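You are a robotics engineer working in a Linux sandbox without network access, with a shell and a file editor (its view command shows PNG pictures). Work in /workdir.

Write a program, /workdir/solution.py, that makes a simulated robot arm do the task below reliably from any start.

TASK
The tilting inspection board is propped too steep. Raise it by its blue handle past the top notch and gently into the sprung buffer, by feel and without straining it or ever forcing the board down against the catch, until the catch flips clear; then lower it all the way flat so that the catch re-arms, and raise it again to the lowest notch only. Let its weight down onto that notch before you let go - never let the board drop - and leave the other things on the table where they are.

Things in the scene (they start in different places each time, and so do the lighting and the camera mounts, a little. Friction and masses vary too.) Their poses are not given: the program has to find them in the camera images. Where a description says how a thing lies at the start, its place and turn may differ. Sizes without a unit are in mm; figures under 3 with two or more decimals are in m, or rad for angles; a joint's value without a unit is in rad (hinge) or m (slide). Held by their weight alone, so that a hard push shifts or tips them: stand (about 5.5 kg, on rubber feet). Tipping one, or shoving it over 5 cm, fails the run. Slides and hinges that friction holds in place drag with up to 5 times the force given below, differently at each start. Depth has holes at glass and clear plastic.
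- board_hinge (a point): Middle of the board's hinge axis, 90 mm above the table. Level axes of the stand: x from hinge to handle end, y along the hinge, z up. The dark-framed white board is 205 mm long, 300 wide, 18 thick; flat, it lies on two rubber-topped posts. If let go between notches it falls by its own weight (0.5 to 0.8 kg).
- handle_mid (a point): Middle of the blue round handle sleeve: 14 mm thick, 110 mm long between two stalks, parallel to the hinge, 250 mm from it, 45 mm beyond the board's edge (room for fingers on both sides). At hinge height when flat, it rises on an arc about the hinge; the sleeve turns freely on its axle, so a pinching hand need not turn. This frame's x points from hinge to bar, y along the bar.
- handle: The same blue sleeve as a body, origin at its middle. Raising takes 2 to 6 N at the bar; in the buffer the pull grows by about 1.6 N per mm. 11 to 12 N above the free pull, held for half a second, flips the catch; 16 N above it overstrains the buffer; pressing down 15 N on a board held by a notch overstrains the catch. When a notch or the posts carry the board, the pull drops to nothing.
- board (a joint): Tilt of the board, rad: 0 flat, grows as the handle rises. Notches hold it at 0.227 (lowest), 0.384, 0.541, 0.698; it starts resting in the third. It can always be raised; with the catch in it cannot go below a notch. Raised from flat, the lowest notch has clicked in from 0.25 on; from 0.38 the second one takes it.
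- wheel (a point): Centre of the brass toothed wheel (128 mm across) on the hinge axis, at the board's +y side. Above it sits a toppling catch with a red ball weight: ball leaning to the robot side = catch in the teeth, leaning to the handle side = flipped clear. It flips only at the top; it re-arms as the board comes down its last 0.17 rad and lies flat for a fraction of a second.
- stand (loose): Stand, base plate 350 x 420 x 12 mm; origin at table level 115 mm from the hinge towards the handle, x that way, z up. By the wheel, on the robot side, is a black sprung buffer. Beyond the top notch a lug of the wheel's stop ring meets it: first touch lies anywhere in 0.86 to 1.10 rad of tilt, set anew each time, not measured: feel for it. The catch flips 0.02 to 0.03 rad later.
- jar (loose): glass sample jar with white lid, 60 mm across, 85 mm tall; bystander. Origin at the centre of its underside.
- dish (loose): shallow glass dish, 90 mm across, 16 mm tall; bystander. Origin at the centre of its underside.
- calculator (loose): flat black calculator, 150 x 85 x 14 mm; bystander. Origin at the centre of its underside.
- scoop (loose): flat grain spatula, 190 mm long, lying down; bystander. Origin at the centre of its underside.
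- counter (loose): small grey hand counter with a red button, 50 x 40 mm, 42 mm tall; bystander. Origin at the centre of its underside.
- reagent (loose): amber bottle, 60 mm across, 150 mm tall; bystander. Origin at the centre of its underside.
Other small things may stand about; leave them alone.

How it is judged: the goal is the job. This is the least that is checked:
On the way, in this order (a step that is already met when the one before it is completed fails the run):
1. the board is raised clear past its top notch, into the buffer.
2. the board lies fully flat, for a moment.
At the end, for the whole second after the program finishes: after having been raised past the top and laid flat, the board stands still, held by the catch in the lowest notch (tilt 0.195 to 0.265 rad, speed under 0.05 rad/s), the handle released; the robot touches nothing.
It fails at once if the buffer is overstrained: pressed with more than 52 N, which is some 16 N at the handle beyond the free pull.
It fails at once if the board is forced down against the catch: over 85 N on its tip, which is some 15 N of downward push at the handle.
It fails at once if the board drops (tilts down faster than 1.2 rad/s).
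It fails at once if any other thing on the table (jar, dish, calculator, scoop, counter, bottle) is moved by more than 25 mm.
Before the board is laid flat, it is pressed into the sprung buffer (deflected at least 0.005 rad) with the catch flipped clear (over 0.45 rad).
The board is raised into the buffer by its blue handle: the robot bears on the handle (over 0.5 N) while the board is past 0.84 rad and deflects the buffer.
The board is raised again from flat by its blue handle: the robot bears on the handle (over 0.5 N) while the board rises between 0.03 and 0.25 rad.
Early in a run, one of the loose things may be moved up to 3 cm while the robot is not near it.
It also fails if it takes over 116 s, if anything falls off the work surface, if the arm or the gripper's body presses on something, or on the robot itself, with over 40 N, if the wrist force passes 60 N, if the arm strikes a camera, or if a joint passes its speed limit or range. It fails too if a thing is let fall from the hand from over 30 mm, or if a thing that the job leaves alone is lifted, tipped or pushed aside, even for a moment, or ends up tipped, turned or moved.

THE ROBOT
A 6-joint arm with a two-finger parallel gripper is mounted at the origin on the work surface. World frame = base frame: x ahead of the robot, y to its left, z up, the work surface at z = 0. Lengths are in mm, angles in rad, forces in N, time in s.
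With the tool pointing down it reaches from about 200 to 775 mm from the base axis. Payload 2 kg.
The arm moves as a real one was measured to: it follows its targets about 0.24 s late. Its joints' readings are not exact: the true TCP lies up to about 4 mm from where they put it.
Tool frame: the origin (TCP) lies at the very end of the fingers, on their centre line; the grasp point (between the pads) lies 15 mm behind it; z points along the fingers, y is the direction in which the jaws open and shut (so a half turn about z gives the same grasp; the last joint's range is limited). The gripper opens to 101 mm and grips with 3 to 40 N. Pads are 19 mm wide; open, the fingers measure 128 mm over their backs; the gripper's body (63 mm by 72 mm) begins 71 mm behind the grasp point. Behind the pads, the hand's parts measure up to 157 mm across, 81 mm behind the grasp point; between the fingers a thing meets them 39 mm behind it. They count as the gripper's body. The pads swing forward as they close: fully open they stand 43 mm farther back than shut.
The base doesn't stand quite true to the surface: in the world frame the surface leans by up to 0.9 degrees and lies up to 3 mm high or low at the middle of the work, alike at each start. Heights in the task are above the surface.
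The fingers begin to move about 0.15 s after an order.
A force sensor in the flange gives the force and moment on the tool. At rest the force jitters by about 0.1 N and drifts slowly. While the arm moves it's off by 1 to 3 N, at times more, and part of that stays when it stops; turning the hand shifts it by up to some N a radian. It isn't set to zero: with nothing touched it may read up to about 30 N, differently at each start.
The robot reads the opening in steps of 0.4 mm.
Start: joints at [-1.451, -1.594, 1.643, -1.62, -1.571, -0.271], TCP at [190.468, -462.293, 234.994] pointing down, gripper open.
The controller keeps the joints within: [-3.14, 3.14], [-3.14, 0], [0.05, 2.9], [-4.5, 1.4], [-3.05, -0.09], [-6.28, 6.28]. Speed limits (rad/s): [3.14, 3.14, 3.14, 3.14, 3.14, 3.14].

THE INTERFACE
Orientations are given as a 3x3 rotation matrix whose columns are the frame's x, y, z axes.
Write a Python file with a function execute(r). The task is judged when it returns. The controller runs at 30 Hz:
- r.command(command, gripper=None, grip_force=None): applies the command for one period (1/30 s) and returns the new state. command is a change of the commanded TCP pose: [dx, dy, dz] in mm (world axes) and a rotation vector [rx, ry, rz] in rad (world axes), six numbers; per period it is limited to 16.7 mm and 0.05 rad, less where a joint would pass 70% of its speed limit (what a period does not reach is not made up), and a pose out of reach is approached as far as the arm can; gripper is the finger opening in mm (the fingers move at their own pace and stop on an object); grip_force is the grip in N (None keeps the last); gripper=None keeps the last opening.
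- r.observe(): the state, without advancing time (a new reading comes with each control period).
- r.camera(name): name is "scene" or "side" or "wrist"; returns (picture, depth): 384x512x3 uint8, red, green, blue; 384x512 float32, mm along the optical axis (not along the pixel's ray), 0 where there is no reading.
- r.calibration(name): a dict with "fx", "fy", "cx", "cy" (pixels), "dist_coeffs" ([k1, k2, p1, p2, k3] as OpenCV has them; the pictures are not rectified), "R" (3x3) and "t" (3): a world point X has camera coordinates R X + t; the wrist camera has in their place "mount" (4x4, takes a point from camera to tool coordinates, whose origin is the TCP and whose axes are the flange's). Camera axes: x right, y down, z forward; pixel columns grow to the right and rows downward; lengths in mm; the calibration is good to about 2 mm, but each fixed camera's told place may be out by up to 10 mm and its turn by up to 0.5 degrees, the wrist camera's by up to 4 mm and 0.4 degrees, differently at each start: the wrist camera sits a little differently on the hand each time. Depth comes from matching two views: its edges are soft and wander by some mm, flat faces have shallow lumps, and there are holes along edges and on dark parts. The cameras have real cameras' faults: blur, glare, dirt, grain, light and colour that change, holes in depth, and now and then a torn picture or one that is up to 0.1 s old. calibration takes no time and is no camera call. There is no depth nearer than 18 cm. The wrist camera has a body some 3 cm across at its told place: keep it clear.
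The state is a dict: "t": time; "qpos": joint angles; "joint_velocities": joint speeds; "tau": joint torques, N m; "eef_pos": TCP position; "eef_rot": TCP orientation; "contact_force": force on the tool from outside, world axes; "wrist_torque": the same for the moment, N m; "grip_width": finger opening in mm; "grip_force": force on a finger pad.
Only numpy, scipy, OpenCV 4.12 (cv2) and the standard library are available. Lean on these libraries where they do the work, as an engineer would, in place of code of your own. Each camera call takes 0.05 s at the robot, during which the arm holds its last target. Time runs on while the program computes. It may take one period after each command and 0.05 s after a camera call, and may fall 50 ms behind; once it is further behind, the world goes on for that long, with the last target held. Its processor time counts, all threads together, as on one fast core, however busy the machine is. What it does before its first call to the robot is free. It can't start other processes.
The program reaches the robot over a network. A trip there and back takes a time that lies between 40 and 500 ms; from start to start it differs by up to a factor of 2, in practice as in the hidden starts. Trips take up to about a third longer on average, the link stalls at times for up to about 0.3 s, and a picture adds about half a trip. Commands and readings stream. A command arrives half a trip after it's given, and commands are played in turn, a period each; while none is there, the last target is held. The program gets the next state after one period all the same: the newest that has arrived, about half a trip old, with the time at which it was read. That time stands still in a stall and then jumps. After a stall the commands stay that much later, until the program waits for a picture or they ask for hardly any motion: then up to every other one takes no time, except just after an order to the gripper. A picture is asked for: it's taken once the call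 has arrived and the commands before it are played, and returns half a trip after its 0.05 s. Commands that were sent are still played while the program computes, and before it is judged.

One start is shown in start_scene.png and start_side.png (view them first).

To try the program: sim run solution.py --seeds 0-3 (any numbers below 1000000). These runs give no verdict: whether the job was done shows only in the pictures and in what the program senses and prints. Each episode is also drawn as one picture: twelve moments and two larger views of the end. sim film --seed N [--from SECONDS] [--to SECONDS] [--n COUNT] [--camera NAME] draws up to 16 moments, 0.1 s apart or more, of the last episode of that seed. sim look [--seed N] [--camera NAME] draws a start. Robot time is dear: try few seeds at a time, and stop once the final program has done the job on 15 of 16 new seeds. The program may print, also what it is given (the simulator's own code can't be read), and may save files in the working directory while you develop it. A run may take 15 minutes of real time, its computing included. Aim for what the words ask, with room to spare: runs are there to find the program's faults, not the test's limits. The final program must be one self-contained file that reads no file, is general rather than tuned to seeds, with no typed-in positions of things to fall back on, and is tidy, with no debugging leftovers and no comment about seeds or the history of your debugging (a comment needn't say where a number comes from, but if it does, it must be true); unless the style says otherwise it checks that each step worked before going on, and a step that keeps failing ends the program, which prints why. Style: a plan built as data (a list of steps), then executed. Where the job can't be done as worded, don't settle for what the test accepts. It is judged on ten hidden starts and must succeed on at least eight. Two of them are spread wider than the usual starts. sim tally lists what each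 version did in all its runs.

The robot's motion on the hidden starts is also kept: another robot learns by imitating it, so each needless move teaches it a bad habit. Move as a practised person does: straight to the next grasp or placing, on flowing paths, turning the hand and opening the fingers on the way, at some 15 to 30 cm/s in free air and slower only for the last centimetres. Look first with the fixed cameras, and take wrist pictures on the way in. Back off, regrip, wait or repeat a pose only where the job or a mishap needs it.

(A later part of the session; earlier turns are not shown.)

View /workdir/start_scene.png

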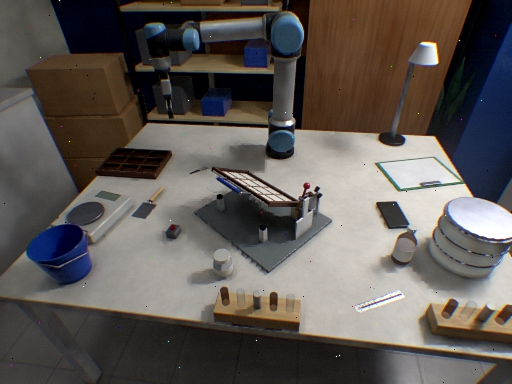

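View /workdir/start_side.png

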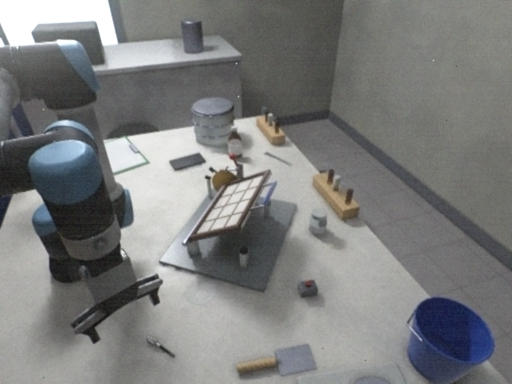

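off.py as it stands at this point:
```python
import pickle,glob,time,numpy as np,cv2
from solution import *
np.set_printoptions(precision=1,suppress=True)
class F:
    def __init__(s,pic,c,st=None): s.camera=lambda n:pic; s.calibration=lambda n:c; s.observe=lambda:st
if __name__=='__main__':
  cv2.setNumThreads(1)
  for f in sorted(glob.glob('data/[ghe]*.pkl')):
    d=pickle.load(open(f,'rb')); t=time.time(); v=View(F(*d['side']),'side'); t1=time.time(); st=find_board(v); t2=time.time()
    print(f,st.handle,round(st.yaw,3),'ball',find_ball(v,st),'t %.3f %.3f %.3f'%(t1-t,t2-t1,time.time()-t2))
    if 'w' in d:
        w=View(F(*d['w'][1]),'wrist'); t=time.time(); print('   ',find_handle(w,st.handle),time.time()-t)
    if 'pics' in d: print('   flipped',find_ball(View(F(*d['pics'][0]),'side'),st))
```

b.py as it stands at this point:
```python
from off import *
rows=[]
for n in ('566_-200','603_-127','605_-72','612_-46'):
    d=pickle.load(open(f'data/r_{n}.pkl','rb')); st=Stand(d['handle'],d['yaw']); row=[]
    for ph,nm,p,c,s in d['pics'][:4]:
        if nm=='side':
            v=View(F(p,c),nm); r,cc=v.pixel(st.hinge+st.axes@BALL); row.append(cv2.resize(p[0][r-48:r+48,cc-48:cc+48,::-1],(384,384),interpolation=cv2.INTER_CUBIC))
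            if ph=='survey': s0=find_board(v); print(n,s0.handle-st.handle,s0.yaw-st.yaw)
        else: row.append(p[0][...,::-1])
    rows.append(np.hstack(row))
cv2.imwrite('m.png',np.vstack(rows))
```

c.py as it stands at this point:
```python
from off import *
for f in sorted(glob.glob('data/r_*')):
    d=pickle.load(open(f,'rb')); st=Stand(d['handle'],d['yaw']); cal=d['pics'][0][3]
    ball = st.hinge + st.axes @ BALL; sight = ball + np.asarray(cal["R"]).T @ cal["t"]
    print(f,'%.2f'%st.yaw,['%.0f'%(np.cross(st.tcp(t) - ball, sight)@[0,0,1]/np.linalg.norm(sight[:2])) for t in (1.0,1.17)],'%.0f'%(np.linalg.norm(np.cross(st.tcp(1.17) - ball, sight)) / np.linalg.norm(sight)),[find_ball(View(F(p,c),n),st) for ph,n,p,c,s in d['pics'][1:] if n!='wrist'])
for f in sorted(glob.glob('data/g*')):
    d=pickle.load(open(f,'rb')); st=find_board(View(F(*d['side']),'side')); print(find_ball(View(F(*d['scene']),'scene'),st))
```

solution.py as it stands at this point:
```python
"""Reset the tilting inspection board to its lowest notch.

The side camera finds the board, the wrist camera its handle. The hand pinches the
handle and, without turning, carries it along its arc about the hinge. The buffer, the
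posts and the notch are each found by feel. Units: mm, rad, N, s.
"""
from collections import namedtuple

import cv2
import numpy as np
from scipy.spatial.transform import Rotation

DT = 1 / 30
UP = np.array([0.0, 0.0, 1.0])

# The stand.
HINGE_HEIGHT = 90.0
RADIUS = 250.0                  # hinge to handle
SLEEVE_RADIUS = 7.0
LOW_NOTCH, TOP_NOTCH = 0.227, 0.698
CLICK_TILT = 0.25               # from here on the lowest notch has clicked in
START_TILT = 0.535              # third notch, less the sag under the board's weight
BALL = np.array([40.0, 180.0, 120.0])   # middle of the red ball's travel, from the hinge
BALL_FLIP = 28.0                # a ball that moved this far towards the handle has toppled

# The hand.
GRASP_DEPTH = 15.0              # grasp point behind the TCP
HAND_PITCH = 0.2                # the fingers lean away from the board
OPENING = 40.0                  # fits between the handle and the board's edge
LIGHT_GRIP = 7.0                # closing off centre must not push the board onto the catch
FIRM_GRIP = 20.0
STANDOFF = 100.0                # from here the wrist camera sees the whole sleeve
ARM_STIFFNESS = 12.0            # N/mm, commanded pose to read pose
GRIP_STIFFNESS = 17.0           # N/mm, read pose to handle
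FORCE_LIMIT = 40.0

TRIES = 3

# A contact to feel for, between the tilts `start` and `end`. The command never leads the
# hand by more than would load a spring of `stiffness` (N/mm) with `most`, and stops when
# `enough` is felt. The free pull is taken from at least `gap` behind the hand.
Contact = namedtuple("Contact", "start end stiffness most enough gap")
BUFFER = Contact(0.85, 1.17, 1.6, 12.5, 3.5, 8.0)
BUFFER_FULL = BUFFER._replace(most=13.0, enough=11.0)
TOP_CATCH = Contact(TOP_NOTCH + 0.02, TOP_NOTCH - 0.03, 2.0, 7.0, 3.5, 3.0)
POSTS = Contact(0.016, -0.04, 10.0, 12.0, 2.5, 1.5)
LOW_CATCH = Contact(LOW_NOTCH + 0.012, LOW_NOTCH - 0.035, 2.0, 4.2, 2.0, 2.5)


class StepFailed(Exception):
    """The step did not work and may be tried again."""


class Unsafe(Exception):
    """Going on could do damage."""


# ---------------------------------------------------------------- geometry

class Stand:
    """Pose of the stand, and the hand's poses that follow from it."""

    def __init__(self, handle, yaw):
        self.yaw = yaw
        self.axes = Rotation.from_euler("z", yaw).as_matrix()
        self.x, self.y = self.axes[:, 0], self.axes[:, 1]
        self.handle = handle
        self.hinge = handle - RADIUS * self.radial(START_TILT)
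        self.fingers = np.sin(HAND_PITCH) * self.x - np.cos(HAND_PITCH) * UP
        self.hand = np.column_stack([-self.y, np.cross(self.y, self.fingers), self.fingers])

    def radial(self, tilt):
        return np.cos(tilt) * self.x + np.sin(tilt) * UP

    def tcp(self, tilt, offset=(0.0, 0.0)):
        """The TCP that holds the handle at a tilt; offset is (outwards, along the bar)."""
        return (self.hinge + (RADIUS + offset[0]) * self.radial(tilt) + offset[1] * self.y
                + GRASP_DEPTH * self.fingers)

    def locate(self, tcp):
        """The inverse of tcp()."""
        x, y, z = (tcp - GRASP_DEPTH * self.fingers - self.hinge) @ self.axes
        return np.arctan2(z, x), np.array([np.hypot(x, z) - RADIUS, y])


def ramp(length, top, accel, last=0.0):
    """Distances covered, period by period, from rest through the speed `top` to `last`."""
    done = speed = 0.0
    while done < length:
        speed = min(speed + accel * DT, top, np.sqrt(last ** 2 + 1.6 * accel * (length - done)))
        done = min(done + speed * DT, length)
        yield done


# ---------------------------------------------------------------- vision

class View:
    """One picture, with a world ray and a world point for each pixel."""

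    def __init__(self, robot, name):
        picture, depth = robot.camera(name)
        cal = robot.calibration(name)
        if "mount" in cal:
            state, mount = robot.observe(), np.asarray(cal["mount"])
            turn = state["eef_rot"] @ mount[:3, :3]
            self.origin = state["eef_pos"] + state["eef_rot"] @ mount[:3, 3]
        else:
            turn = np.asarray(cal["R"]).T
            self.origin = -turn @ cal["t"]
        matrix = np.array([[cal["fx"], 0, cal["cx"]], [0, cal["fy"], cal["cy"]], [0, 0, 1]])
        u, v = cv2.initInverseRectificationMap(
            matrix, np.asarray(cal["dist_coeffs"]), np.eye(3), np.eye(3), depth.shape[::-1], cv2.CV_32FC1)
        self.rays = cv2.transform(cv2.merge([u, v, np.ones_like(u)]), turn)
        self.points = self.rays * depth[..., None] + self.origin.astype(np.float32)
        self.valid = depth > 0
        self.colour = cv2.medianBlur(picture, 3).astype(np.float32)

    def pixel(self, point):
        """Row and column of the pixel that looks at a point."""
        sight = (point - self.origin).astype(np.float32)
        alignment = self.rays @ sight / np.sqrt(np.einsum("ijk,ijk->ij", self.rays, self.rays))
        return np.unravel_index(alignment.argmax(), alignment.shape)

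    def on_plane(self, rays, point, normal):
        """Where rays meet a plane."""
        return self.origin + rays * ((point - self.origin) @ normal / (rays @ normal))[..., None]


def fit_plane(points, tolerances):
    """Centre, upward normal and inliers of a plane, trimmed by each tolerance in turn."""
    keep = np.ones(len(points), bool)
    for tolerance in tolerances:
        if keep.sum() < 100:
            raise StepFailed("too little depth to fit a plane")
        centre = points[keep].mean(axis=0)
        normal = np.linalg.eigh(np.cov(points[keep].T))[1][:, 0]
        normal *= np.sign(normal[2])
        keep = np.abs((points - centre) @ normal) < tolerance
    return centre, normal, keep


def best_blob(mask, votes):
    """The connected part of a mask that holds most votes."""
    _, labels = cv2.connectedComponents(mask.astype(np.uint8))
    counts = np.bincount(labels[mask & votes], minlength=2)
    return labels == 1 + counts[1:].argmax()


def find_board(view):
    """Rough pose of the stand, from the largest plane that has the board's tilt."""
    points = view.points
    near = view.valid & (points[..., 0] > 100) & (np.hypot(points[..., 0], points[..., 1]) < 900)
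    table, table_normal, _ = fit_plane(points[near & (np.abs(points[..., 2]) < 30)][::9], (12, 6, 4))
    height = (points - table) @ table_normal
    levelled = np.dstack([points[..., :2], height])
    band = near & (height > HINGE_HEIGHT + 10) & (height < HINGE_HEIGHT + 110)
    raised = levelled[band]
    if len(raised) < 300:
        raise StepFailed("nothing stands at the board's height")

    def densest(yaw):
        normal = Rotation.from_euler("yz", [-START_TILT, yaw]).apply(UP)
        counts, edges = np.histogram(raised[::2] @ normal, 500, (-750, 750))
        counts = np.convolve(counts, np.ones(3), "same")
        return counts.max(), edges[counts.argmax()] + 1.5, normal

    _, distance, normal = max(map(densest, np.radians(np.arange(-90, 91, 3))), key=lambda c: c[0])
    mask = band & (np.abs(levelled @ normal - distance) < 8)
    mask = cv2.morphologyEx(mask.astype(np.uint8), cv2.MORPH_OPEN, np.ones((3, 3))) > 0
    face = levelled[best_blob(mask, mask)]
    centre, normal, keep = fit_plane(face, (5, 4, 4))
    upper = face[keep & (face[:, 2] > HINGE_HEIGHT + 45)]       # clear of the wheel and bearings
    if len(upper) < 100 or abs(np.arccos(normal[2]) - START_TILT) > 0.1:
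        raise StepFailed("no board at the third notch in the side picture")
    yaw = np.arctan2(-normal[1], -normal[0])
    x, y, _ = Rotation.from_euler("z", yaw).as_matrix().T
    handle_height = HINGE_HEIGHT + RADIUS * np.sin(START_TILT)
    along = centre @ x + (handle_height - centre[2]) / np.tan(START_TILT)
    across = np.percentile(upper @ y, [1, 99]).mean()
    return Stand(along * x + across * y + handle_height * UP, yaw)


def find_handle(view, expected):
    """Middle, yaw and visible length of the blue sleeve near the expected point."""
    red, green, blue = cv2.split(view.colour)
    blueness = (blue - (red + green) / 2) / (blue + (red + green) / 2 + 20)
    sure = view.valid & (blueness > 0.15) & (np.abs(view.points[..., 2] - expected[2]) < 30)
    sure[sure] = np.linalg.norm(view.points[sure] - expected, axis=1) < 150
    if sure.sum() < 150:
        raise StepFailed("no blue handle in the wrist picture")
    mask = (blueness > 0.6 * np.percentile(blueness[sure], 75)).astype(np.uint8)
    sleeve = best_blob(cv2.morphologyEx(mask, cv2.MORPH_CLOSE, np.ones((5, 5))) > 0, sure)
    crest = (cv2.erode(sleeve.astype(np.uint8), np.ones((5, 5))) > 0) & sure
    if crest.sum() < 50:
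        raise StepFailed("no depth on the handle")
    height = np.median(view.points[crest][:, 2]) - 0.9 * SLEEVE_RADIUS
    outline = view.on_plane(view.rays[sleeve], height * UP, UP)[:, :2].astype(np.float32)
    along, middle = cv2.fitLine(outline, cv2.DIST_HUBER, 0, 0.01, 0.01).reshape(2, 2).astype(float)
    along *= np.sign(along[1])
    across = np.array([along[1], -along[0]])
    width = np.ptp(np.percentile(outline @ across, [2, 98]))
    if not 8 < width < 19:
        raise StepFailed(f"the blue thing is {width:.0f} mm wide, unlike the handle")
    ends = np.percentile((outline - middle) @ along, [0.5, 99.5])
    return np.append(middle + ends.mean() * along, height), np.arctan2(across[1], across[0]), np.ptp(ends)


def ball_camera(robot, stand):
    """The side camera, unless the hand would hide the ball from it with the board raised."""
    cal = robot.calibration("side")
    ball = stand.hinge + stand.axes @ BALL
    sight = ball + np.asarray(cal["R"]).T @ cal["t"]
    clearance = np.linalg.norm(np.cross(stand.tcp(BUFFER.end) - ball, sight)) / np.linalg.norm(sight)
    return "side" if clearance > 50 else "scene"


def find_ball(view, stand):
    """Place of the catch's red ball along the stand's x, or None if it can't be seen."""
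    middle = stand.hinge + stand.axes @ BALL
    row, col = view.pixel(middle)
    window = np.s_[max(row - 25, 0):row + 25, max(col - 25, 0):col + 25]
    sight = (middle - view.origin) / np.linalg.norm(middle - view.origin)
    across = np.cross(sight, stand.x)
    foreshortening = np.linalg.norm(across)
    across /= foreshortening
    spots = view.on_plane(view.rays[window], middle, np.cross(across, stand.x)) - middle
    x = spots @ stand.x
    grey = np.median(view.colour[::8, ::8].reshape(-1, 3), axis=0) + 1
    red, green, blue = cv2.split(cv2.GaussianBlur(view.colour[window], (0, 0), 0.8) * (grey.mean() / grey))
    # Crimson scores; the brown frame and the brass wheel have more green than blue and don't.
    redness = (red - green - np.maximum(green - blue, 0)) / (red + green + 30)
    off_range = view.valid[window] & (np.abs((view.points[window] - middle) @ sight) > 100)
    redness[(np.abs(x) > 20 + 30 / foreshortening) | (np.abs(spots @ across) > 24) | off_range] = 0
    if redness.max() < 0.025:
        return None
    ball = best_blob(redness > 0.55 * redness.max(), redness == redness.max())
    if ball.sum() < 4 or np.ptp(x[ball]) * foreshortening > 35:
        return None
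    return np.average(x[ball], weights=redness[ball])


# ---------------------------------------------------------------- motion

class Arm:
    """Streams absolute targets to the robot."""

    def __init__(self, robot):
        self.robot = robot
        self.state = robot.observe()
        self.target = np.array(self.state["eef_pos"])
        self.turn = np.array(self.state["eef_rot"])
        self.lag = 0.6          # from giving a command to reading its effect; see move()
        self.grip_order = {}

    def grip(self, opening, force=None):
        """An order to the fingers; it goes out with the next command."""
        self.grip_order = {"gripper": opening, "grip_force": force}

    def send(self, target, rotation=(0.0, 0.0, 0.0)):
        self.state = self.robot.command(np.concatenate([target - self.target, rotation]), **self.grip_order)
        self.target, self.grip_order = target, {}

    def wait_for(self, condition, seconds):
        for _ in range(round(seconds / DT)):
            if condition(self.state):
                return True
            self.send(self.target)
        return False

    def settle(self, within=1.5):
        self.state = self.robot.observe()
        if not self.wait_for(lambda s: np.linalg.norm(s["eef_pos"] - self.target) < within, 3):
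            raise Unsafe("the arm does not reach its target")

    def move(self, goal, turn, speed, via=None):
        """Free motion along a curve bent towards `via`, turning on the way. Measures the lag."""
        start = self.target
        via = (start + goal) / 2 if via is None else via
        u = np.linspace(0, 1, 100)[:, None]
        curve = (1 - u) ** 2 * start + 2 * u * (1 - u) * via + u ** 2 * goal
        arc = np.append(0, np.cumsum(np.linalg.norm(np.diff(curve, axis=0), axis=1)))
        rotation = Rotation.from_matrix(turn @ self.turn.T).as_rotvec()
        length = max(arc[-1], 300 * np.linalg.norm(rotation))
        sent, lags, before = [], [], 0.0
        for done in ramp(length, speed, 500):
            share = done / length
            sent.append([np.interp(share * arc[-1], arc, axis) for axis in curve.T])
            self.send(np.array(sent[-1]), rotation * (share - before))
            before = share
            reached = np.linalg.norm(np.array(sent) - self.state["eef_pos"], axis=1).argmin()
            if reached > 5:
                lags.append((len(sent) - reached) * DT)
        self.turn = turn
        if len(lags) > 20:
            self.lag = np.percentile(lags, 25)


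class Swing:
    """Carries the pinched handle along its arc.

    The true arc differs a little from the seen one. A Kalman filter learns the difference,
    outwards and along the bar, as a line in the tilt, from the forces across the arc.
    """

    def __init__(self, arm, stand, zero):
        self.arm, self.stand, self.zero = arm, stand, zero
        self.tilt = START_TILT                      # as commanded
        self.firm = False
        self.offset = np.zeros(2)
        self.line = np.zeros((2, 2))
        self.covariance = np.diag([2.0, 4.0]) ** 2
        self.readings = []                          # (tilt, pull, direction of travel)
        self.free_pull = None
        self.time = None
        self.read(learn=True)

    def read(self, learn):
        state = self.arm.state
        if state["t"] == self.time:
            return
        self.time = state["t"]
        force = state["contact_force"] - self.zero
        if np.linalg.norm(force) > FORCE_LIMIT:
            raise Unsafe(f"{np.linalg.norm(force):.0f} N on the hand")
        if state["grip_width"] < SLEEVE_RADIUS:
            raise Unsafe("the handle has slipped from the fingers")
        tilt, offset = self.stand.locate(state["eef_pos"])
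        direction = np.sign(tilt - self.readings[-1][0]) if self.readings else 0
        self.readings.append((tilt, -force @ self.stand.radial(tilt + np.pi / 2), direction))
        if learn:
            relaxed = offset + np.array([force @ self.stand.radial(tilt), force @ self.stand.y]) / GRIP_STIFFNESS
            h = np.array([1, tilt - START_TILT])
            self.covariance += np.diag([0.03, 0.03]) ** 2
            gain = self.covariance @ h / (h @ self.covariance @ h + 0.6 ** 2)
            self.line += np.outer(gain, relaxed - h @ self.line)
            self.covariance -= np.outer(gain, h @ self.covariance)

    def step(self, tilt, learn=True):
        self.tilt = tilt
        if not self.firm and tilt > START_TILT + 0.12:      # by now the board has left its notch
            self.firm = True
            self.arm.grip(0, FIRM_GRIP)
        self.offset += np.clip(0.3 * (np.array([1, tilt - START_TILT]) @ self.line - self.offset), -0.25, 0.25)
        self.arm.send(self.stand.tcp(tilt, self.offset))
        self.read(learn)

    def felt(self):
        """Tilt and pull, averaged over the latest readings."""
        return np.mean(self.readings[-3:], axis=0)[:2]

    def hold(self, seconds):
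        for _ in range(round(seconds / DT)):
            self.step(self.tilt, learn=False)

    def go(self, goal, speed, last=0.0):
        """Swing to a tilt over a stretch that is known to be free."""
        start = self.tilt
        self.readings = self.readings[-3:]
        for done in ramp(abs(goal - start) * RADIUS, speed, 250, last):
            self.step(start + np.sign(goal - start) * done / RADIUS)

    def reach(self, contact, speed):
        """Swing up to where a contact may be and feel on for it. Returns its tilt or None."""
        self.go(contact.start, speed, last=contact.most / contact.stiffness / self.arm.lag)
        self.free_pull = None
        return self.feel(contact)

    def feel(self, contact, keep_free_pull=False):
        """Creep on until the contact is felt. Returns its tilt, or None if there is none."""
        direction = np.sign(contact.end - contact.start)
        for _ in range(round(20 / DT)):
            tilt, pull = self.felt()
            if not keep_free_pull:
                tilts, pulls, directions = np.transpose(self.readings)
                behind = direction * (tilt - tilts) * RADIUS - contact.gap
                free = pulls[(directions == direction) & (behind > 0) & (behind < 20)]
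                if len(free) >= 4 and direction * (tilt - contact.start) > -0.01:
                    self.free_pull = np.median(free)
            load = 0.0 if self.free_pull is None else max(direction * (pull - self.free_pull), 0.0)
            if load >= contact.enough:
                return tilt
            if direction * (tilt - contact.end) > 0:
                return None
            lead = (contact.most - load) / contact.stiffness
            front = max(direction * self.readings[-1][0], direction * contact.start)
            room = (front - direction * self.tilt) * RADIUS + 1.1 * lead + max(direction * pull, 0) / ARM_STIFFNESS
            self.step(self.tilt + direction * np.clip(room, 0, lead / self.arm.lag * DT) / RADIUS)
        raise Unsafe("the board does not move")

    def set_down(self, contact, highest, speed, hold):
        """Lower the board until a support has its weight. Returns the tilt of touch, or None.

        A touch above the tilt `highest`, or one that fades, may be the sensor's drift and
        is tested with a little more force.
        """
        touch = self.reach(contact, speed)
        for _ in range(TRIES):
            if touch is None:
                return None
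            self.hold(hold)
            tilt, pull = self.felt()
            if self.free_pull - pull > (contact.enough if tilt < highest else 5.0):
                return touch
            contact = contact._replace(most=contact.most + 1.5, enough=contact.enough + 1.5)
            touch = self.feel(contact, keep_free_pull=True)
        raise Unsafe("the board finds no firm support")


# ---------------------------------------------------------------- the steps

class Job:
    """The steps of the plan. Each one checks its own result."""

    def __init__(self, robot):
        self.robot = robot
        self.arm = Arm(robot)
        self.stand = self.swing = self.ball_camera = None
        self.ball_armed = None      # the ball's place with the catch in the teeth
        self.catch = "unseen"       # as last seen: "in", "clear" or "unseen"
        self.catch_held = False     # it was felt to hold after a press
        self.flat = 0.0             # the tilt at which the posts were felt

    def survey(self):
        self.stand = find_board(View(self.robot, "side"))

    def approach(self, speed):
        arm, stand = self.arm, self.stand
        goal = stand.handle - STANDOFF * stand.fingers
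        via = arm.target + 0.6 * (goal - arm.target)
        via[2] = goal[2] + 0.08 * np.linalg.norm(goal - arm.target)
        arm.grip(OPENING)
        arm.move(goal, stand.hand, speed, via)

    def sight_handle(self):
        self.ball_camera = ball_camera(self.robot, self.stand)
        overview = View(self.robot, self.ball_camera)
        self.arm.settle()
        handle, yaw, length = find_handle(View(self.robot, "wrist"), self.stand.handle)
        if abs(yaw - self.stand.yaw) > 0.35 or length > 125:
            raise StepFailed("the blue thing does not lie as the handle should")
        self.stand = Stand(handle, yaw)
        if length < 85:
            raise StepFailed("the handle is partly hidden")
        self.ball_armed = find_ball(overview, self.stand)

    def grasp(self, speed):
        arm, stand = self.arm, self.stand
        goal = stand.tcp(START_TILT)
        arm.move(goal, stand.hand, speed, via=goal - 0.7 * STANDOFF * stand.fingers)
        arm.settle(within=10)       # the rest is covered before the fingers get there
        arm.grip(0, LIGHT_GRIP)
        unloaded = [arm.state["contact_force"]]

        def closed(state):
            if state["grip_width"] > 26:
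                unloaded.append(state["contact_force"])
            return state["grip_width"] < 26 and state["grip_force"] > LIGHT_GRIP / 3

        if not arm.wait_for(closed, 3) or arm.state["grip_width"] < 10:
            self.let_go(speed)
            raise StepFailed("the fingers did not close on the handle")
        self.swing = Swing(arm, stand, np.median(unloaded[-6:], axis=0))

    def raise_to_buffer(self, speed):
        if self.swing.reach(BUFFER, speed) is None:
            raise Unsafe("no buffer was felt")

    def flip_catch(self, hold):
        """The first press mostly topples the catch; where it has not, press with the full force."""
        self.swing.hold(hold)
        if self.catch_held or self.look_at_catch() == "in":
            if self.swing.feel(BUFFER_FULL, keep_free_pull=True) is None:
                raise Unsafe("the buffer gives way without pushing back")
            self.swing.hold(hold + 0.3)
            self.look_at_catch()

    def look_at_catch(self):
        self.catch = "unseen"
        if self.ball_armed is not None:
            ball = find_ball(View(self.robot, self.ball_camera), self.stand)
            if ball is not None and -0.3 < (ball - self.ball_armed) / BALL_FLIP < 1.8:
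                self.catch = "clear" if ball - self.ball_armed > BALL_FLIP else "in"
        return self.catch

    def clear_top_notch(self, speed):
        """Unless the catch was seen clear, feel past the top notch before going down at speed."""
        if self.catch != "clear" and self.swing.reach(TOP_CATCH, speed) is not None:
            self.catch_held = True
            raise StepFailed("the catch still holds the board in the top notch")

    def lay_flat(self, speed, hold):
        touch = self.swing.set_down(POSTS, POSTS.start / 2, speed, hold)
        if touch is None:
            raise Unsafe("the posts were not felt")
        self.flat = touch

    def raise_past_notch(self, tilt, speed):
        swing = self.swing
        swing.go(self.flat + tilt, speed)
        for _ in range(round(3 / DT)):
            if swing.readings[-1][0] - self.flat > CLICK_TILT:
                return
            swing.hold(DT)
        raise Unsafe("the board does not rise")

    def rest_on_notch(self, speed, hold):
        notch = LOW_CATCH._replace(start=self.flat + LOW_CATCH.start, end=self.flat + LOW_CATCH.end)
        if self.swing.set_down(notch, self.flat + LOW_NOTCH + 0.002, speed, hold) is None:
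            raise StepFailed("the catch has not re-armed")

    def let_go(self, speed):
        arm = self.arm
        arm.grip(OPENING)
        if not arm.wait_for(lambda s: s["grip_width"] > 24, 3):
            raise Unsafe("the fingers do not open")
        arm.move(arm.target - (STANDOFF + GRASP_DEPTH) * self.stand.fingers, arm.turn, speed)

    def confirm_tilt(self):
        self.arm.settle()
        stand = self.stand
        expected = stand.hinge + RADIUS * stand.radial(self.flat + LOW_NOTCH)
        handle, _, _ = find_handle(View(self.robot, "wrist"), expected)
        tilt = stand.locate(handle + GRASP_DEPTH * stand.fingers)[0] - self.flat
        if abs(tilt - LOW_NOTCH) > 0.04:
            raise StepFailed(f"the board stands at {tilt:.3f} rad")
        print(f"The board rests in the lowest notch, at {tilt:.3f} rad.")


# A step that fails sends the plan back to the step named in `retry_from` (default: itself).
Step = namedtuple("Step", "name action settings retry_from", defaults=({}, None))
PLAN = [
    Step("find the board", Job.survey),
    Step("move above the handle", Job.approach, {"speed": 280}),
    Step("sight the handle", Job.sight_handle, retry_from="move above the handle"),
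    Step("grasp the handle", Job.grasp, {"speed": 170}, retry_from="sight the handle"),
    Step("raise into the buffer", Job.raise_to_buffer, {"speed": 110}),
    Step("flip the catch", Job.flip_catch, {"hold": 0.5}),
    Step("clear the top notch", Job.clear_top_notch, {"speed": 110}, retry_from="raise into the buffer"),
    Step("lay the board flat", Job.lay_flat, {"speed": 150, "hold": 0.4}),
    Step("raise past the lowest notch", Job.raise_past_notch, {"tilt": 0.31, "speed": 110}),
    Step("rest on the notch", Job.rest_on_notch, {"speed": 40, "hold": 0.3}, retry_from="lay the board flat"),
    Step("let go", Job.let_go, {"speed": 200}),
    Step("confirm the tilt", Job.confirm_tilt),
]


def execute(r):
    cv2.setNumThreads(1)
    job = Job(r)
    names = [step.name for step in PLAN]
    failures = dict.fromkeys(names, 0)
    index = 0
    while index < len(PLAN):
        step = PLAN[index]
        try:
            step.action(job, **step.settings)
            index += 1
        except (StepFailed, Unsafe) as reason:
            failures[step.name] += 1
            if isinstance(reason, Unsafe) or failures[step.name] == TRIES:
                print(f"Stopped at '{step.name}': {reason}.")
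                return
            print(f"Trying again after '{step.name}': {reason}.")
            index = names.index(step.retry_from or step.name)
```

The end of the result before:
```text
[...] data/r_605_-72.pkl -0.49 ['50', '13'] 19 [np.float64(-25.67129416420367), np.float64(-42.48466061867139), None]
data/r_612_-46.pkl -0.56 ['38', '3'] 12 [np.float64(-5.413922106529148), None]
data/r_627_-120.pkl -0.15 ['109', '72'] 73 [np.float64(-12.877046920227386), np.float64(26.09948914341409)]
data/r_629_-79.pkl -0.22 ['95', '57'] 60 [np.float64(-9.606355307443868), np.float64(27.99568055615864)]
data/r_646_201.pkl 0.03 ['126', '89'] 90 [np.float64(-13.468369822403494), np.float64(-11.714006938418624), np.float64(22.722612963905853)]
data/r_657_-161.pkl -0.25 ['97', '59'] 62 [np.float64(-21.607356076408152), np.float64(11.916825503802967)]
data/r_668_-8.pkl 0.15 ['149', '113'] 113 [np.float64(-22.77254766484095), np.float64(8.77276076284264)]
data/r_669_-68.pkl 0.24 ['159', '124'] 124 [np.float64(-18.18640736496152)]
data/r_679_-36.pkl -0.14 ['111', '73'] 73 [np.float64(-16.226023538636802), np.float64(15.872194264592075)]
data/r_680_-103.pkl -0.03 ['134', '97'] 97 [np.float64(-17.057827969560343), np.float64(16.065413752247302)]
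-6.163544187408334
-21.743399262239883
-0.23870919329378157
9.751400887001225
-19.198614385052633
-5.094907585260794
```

```bash
cd /workdir; cat solution.py wrap.py > dev.py; sim run dev.py --seeds 100,103,106 | grep -v drawn
```

```text
seed 100: ran (21.36 s, 0.05 s of it while the program computed)
  peaks (forces smoothed over 0.04 s; joint_speed as a share of its limit): {'wrist_N': 12.54, 'joint_speed': 0.4}
  printed:
    ball -15.84740597930435
    ball 18.734563220730596
    flip_catch tilt 1.087 pull 12.4 free 4.6 clear flat 0.0000 [[1.3, 0.0], [-1.4, 2.7]]
    lay_flat tilt 0.005 pull -9.9 free 1.9 clear flat 0.0065 [[1.1, 0.2], [-1.0, 2.2]]
    rest_on_notch tilt 0.221 pull -2.8 free 1.0 clear flat 0.0065 [[1.3, 0.0], [-0.9, 2.2]]
    The board rests in the lowest notch, at 0.215 rad.
    survey 0.2 | approach 2.4 | sight_han 3.2 | grasp 4.9 | raise_to_ 9.3 | flip_catc 10.0 | clear_top 10.0 | lay_flat 14.1 | raise_pas 15.4 | rest_on_n 17.7 | let_go 19.1 | confirm_t 19.9
    handle [ 566. -201.  220.] yaw -0.65 lag 0.40
    grasp -0.6..1.5 s12 | raise_to_ 0.4..8.8 s6 | flip_catc 9.8..12.4 s3 | lay_flat -10.2..12.7 s7 | raise_pas -11.2..7.2 s7 | rest_on_n -3.0..6.1 s3 | let_go -3.4..-0.4 s1
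    r_565_-200
seed 103: ran (21.82 s)
  peaks (forces smoothed over 0.04 s; joint_speed as a share of its limit): {'wrist_N': 13.47, 'joint_speed': 0.35}
  printed:
    ball 9.873801864087772
    ball 38.58627504578423
    flip_catch tilt 1.049 pull 10.4 free 3.6 clear flat 0.0000 [[2.5, 0.1], [-1.9, 4.1]]
    lay_flat tilt 0.005 pull -10.7 free 0.9 clear flat 0.0057 [[2.5, 0.4], [-1.8, 3.4]]
    rest_on_notch tilt 0.219 pull -3.9 free -0.0 clear flat 0.0057 [[2.9, 0.0], [-1.6, 3.2]]
    The board rests in the lowest notch, at 0.209 rad.
    survey 0.2 | approach 2.8 | sight_han 3.6 | grasp 5.4 | raise_to_ 9.2 | flip_catc 10.0 | clear_top 10.0 | lay_flat 14.2 | raise_pas 15.5 | rest_on_n 18.1 | let_go 19.4 | confirm_t 20.4
    handle [605. -72. 219.] yaw -0.49 lag 0.41
    grasp 2.7..2.7 s11 | raise_to_ 2.5..8.6 s11 | flip_catc 8.0..10.8 s4 | lay_flat -11.0..10.7 s8 | raise_pas -11.7..6.7 s8 | rest_on_n -4.0..5.4 s3 | let_go -4.2..-0.6 s2
    r_605_-72
seed 106: ran (26.3 s, 0.12 s of it while the program computed)
  peaks (forces smoothed over 0.04 s; joint_speed as a share of its limit): {'wrist_N': 8.96, 'joint_speed': 0.32}
  printed:
    ball None
    flip_catch tilt 1.048 pull 10.1 free 4.4 unseen flat 0.0000 [[0.4, -0.0], [-0.7, 3.3]]
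    lay_flat tilt 0.004 pull -6.5 free 2.1 unseen flat 0.0048 [[0.3, 0.1], [-0.5, 2.7]]
    rest_on_notch tilt 0.223 pull -0.6 free 2.6 unseen flat 0.0048 [[0.4, -0.1], [-0.4, 2.7]]
    The board rests in the lowest notch, at 0.218 rad.
    survey 0.2 | approach 3.4 | sight_han 4.3 | grasp 6.1 | raise_to_ 10.9 | flip_catc 11.4 | clear_top 15.2 | lay_flat 19.0 | raise_pas 20.2 | rest_on_n 22.8 | let_go 24.1 | confirm_t 24.9
    handle [585. 138. 219.] yaw -0.31 lag 0.57
    grasp -0.2..0.4 s2 | raise_to_ -0.3..8.1 s3 | flip_catc 7.9..10.3 s2 | clear_top -0.5..10.6 s3 | lay_flat -6.9..3.2 s5 | raise_pas -7.5..7.2 s5 | rest_on_n -0.9..6.5 s2 | let_go -1.2..0.6 s1
    r_585_137
3 run
```

```bash
cd /workdir; cat > b.py <<'E'
from off import *
import sys
rows=[]
for n in sys.argv[1:]:
    d=pickle.load(open(f'data/r_{n}.pkl','rb')); st=Stand(d['handle'],d['yaw']); row=[]
    for ph,nm,p,c,s in d['pics'][1:]:
        if nm!='wrist':
            v=View(F(p,c),nm); r,cc=v.pixel(st.hinge+st.axes@BALL); w=np.s_[r-25:r+25,cc-25:cc+25]
            grey = np.median(v.colour[::8, ::8].reshape(-1, 3), axis=0) + 1
            R,G,B=cv2.split(cv2.GaussianBlur(v.colour[w], (0, 0), 0.8) * (grey.mean() / grey)); red=(R-G-np.maximum(G-B,0))/(R+G+30)
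            mid=st.hinge+st.axes@BALL; si=(mid-v.origin)/np.linalg.norm(mid-v.origin); rg=(v.points[w]-mid)@si
            z=cv2.applyColorMap(np.clip(rg/400*255+100,0,255).astype(np.uint8),cv2.COLORMAP_TURBO); z[~v.valid[w]]=0
            row+=[cv2.resize(a,(300,300),interpolation=cv2.INTER_NEAREST) for a in (p[0][w][...,::-1],cv2.applyColorMap(np.clip(red*500,0,255).astype(np.uint8),cv2.COLORMAP_TURBO),z)]
    row+=[np.zeros((300,300,3),np.uint8)]*6
    rows.append(np.hstack(row[:6]))
cv2.imwrite('m.png',np.vstack(rows))
E
python3 b.py 565_-200 605_-72 585_137
```

View /workdir/m.png

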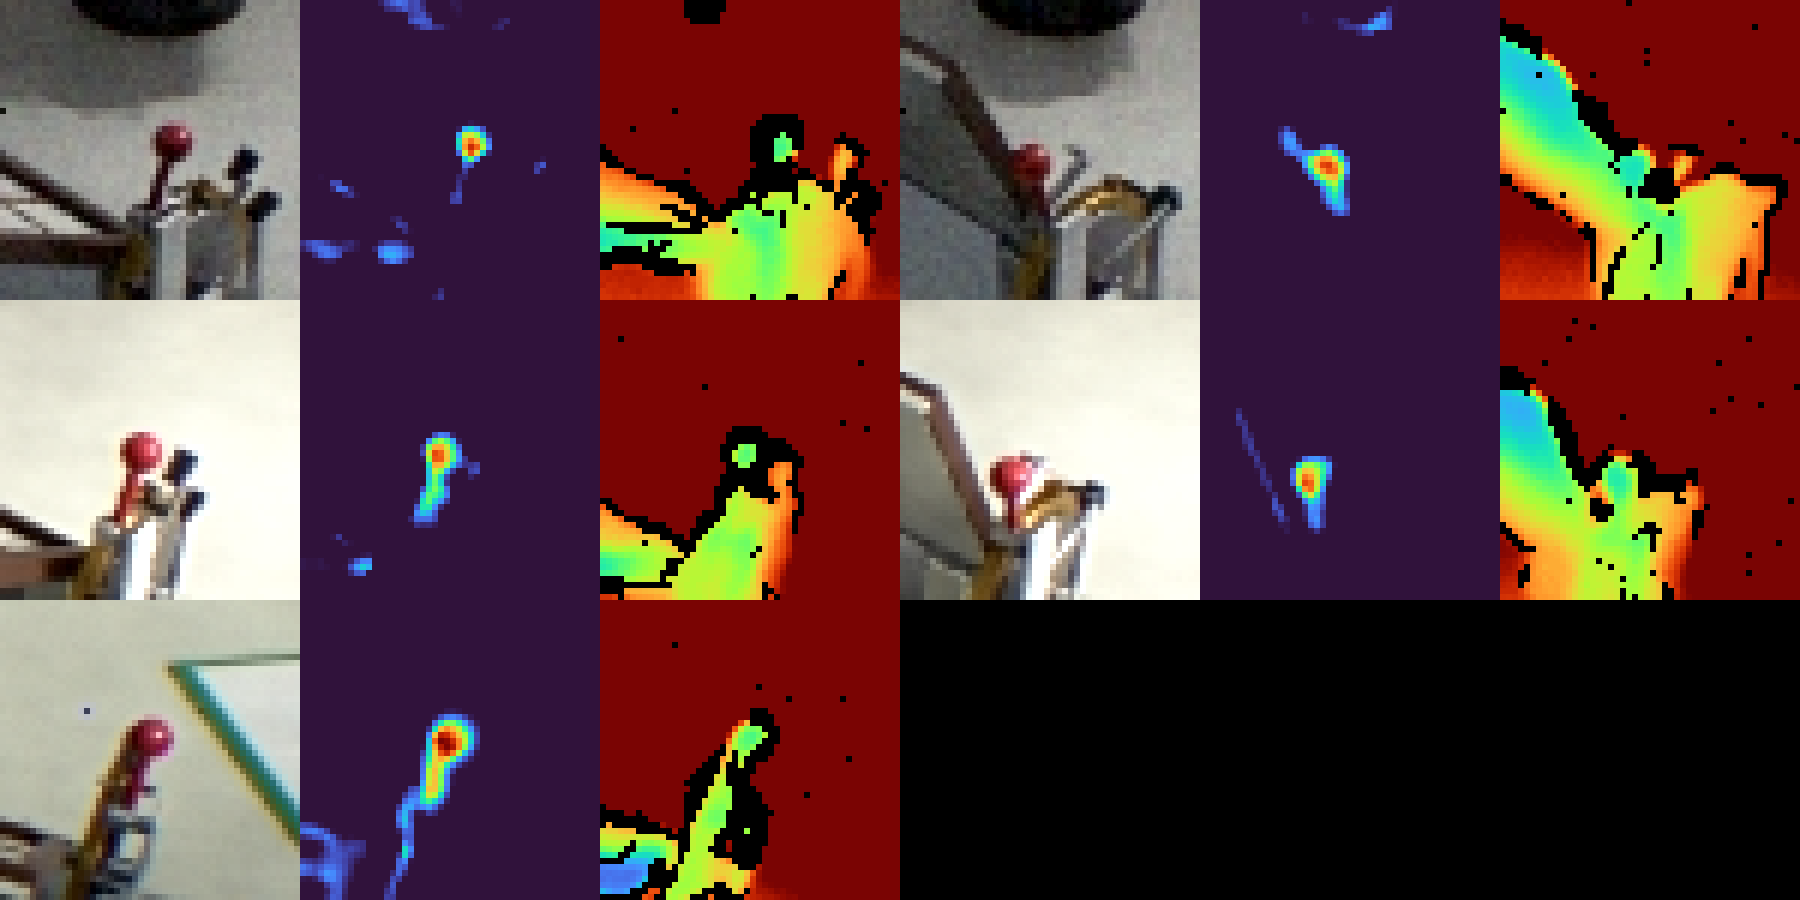

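```bash
cd /workdir; python3 - <<'E'
s=open('solution.py').read()
a=s.index('    ball = best_blob(redness'); b=s.index('\n\n# ---------------------------------------------------------------- motion')
s=s[:a]+'''    mass = cv2.GaussianBlur(np.maximum(redness, 0), (0, 0), 2.0)       # peaks on the ball, not its stalk
    apart = spots - spots[np.unravel_index(mass.argmax(), mass.shape)]
    ball = (np.linalg.norm(np.cross(apart, sight), axis=-1) < 12) & (redness > 0.4 * redness.max())
    return np.average(x[ball], weights=redness[ball]) if ball.sum() >= 4 else None
'''+s[b:]
s=s.replace('BALL_FLIP = 28.0','BALL_FLIP = 27.0').replace('/ BALL_FLIP < 1.8','/ BALL_FLIP < 1.9')
open('solution.py','w').write(s)
E
python3 c.py | sed 's/np.float64//g'; python3 off.py | head -2
```

```text
data/r_565_-200.pkl -0.65 ['20', '-14'] 28 [(-16.378223367205003), (18.884258357462475)]
data/r_566_-200.pkl -0.66 ['20', '-15'] 28 [(-16.82994469329772), None]
data/r_585_137.pkl -0.31 ['71', '33'] 34 [(-4.761809607625011)]
data/r_603_-127.pkl -0.57 ['35', '-0'] 18 [(-13.005567581624986), None]
data/r_605_-72.pkl -0.49 ['50', '13'] 19 [(9.18697013948006), (37.29252856392848)]
data/r_612_-46.pkl -0.56 ['38', '3'] 12 [(-6.253969704286312), None]
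data/r_627_-120.pkl -0.15 ['109', '72'] 73 [(-12.563192309235786), (26.582569469658736)]
data/r_629_-79.pkl -0.22 ['95', '57'] 60 [(-9.366774463452327), (27.852953039296118)]
data/r_646_201.pkl 0.03 ['126', '89'] 90 [(-13.079742694859851), (-11.564162642426712), (21.823640222185734)]
data/r_657_-161.pkl -0.25 ['97', '59'] 62 [(-20.93879004662833), (12.380096492784103)]
data/r_668_-8.pkl 0.15 ['149', '113'] 113 [(-23.299026687640076), (8.83655767421567)]
data/r_669_-68.pkl 0.24 ['159', '124'] 124 [(-17.620750747912062)]
data/r_679_-36.pkl -0.14 ['111', '73'] 73 [(-16.555434546482562), (15.973223826690736)]
data/r_680_-103.pkl -0.03 ['134', '97'] 97 [(-16.149747078260724), (16.431960607991204)]
-12.068219185475124
-22.07773371231809
-8.690230398206543
8.737778105495387
-18.823080259967153
-7.039153010528172
data/e_138.pkl [596.2 147.  217.5] 0.408 ball -11.883295271888729 t 0.048 0.023 0.003
   flipped 19.92346791972999
```

```bash
cd /workdir; sed -i 's/BALL_FLIP = 27.0/BALL_FLIP = 25.0/; s#/ BALL_FLIP < 1.9#/ BALL_FLIP < 2#' solution.py; sim run solution.py --seeds 200-207 | grep -v printed:
```

```text
seed 200: ran (22.81 s)
  peaks (forces smoothed over 0.04 s; joint_speed as a share of its limit): {'wrist_N': 10.63, 'joint_speed': 0.27}
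    The board rests in the lowest notch, at 0.216 rad.
seed 201: ran (23.15 s)
  peaks (forces smoothed over 0.04 s; joint_speed as a share of its limit): {'wrist_N': 12.23, 'joint_speed': 0.33}
    The board rests in the lowest notch, at 0.216 rad.
seed 202: ran (21.8 s, 0.21 s of it while the program computed)
  peaks (forces smoothed over 0.04 s; joint_speed as a share of its limit): {'wrist_N': 11.87, 'joint_speed': 0.25}
    The board rests in the lowest notch, at 0.215 rad.
seed 203: ran (22.7 s, 0.05 s of it while the program computed)
  peaks (forces smoothed over 0.04 s; joint_speed as a share of its limit): {'wrist_N': 11.25, 'joint_speed': 0.27}
    The board rests in the lowest notch, at 0.217 rad.
seed 204: ran (21.9 s, 0.15 s of it while the program computed)
  peaks (forces smoothed over 0.04 s; joint_speed as a share of its limit): {'wrist_N': 12.86, 'joint_speed': 0.22}
    The board rests in the lowest notch, at 0.216 rad.
seed 205: ran (23.01 s, 0.17 s of it while the program computed)
  peaks (forces smoothed over 0.04 s; joint_speed as a share of its limit): {'wrist_N': 10.43, 'joint_speed': 0.25}
    The board rests in the lowest notch, at 0.217 rad.
seed 206: ran (22.32 s, 0.25 s of it while the program computed)
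  peaks (forces smoothed over 0.04 s; joint_speed as a share of its limit): {'wrist_N': 10.29, 'joint_speed': 0.25}
    The board rests in the lowest notch, at 0.217 rad.
seed 207: ran (23.91 s)
  peaks (forces smoothed over 0.04 s; joint_speed as a share of its limit): {'wrist_N': 11.84, 'joint_speed': 0.25}
    The board rests in the lowest notch, at 0.217 rad.
seed 200 drawn, picture: /workdir/pics/film_38_200.png
seed 201 drawn, picture: /workdir/pics/film_38_201.png
seed 202 drawn, picture: /workdir/pics/film_38_202.png
seed 203 drawn, picture: /workdir/pics/film_38_203.png
seed 204 drawn, picture: /workdir/pics/film_38_204.png
seed 205 drawn, picture: /workdir/pics/film_38_205.png
seed 206 drawn, picture: /workdir/pics/film_38_206.png
seed 207 drawn, picture: /workdir/pics/film_38_207.png
8 run
```

```bash
cd /workdir; sim run solution.py --seeds 208-215 | grep -v -e printed: -e drawn; python3 -c "
import cv2,numpy as np,glob
T=[]
for s in range(200,216):
    im=cv2.imread(glob.glob(f'pics/film_*_{s}.png')[0])
    T.append(np.vstack([np.hstack([im[75:200,30:270],im[525:650,930:1170]]),cv2.resize(im[740:1060,660:1200],(480,284))]))
cv2.imwrite('m.png',np.vstack([np.hstack(T[i:i+4]) for i in range(0,16,4)]))"; sim tally | tail -8
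```

View /workdir/m.png

```text
seed 208: ran (23.67 s, 0.05 s of it while the program computed)
  peaks (forces smoothed over 0.04 s; joint_speed as a share of its limit): {'wrist_N': 12.46, 'joint_speed': 0.23}
    The board rests in the lowest notch, at 0.208 rad.
seed 209: ran (21.77 s, 0.13 s of it while the program computed)
  peaks (forces smoothed over 0.04 s; joint_speed as a share of its limit): {'wrist_N': 11.5, 'joint_speed': 0.23}
    The board rests in the lowest notch, at 0.216 rad.
seed 210: ran (26.32 s, 0.06 s of it while the program computed)
  peaks (forces smoothed over 0.04 s; joint_speed as a share of its limit): {'wrist_N': 12.14, 'joint_speed': 0.24}
    The board rests in the lowest notch, at 0.215 rad.
seed 211: ran (22.7 s)
  peaks (forces smoothed over 0.04 s; joint_speed as a share of its limit): {'wrist_N': 11.42, 'joint_speed': 0.2}
    The board rests in the lowest notch, at 0.217 rad.
seed 212: ran (20.69 s, 0.05 s of it while the program computed)
  peaks (forces smoothed over 0.04 s; joint_speed as a share of its limit): {'wrist_N': 10.45, 'joint_speed': 0.23}
    The board rests in the lowest notch, at 0.217 rad.
seed 213: ran (23.78 s, 0.06 s of it while the program computed)
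  peaks (forces smoothed over 0.04 s; joint_speed as a share of its limit): {'wrist_N': 12.07, 'joint_speed': 0.27}
    The board rests in the lowest notch, at 0.216 rad.
seed 214: ran (27.72 s, 0.13 s of it while the program computed)
  peaks (forces smoothed over 0.04 s; joint_speed as a share of its limit): {'wrist_N': 12.02, 'joint_speed': 0.27}
    The board rests in the lowest notch, at 0.217 rad.
seed 215: ran (24.42 s, 0.06 s of it while the program computed)
  peaks (forces smoothed over 0.04 s; joint_speed as a share of its limit): {'wrist_N': 10.24, 'joint_speed': 0.28}
    The board rests in the lowest notch, at 0.218 rad.
8 run
version 4, dev.py: 3 runs, on seeds 1-3; peak wrist force 13 N, highest fall 0 mm, largest shift of a thing to be left alone 0 mm
version 5, dev.py: 3 runs, on seeds 1,4-5; peak wrist force 12 N, highest fall 0 mm, largest shift of a thing to be left alone 0 mm
version 6, devA.py: 1 runs, on seeds 4; peak wrist force 17 N, highest fall 0 mm, largest shift of a thing to be left alone 0 mm
version 7, devB.py: 1 runs, on seeds 4; peak wrist force 12 N, highest fall 0 mm, largest shift of a thing to be left alone 0 mm
version 8, devB.py: 1 runs, on seeds 1; peak wrist force 15 N, highest fall 0 mm, largest shift of a thing to be left alone 0 mm
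version 9, dev.py: 8 runs, on seeds 100-107; peak wrist force 16 N, highest fall 0 mm, largest shift of a thing to be left alone 0 mm
version 10, dev.py: 3 runs, on seeds 100,103,106; peak wrist force 14 N, highest fall 0 mm, largest shift of a thing to be left alone 0 mm
version 11, solution.py as it stands: 16 runs, on seeds 200-215; peak wrist force 13 N, highest fall 0 mm, largest shift of a thing to be left alone 0 mm
```

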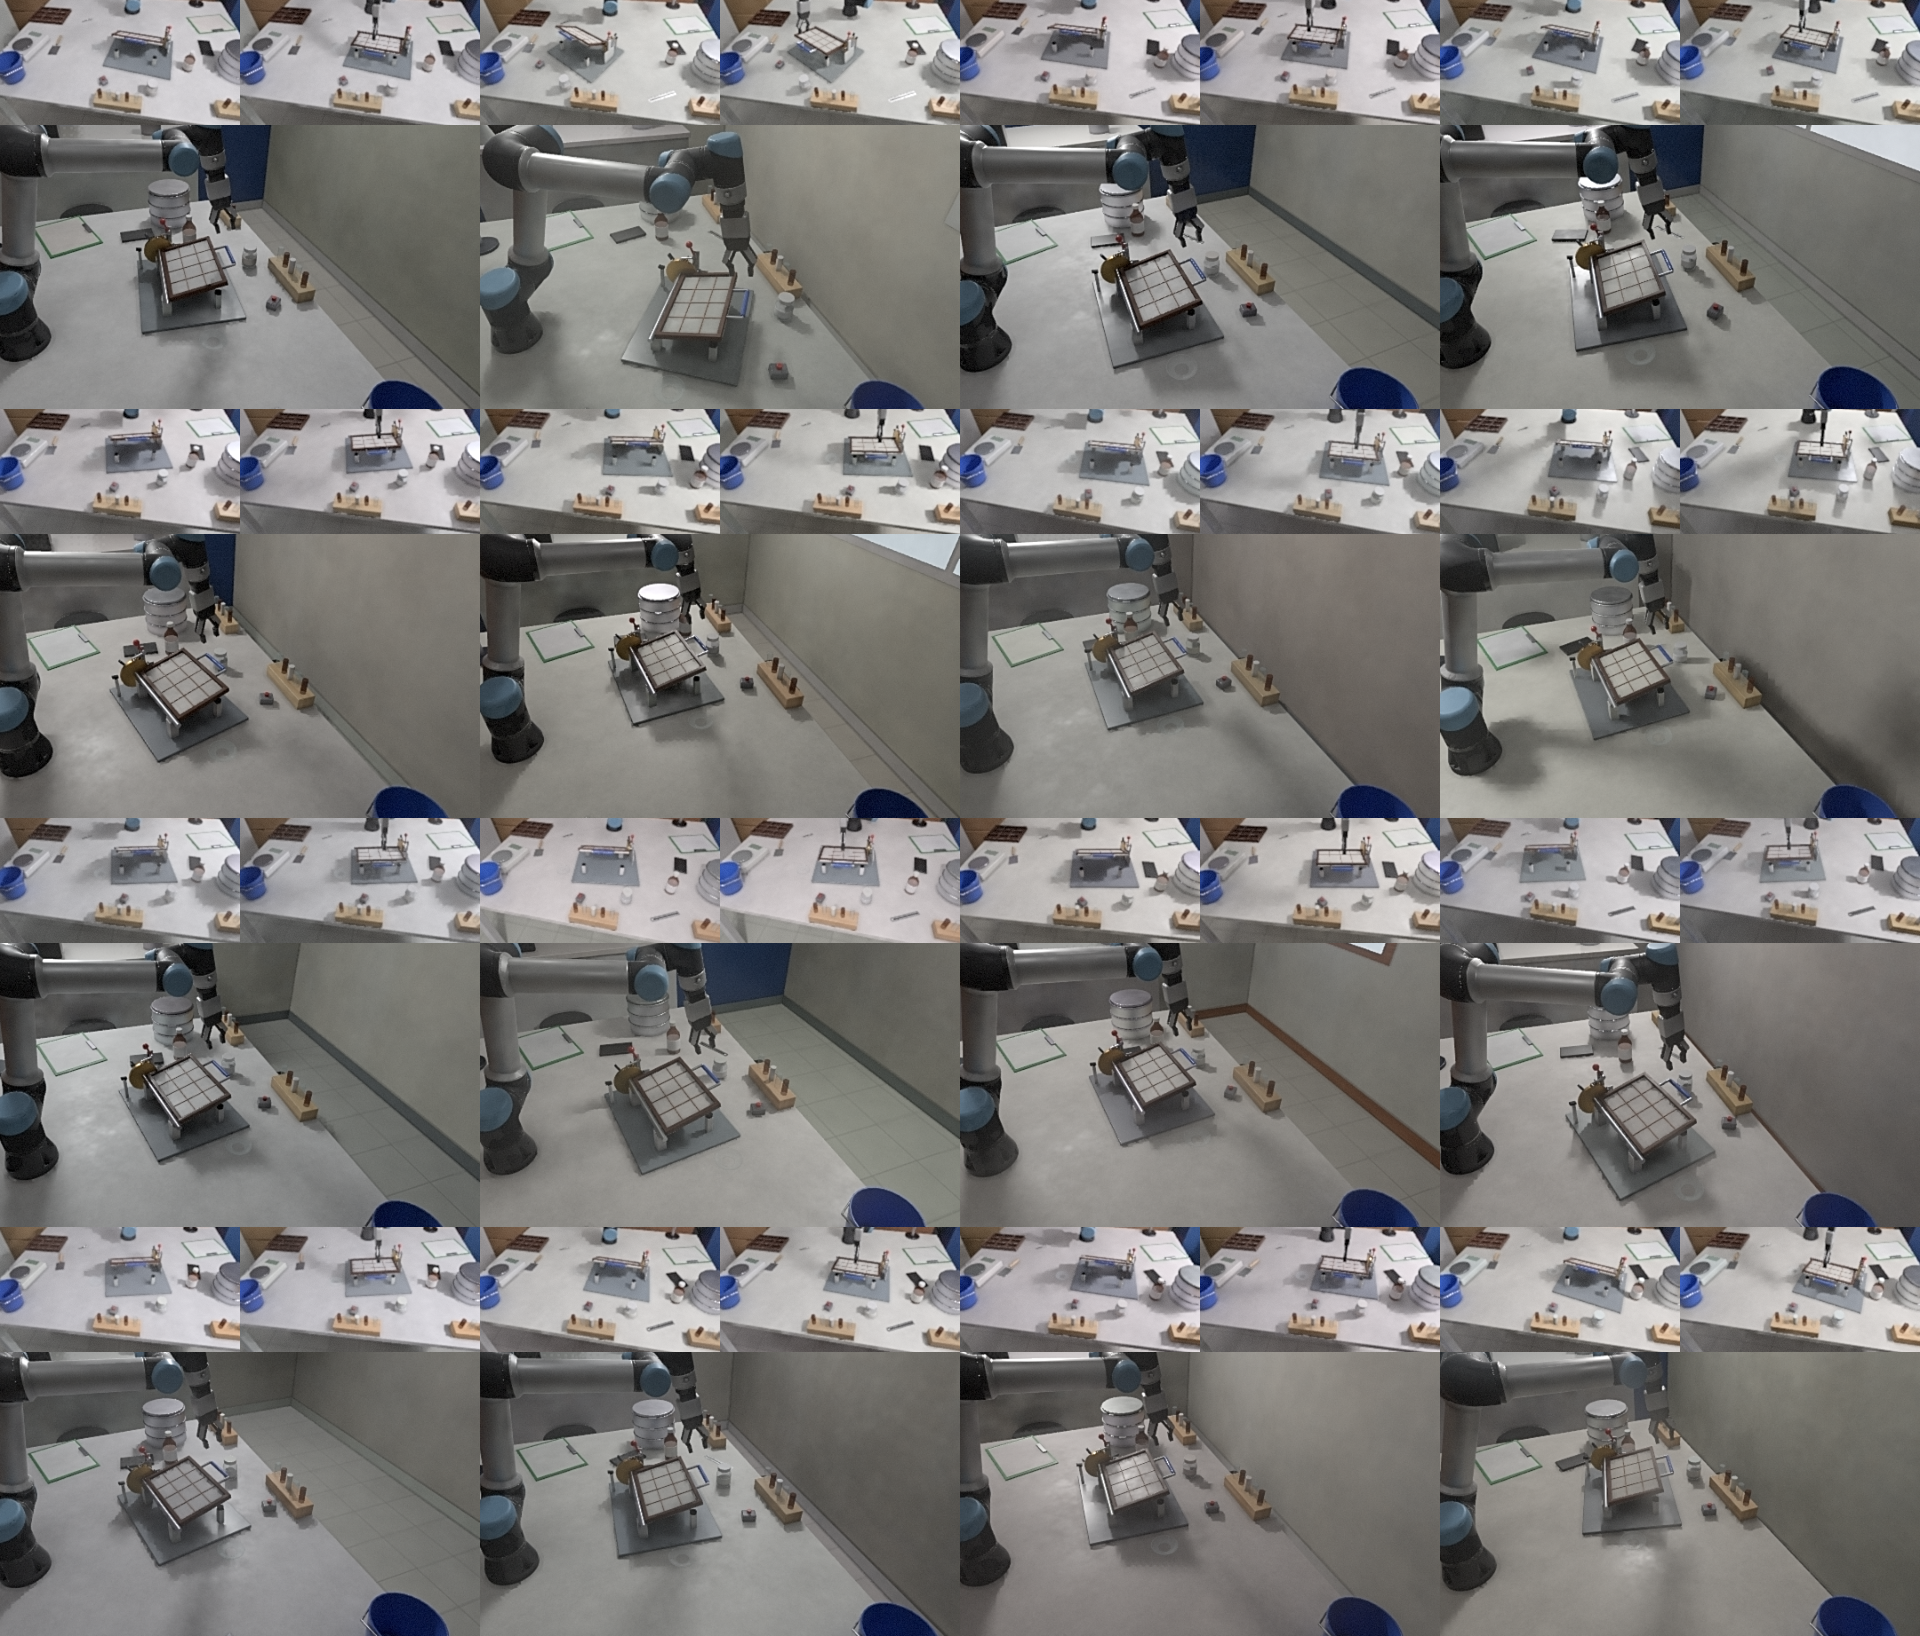

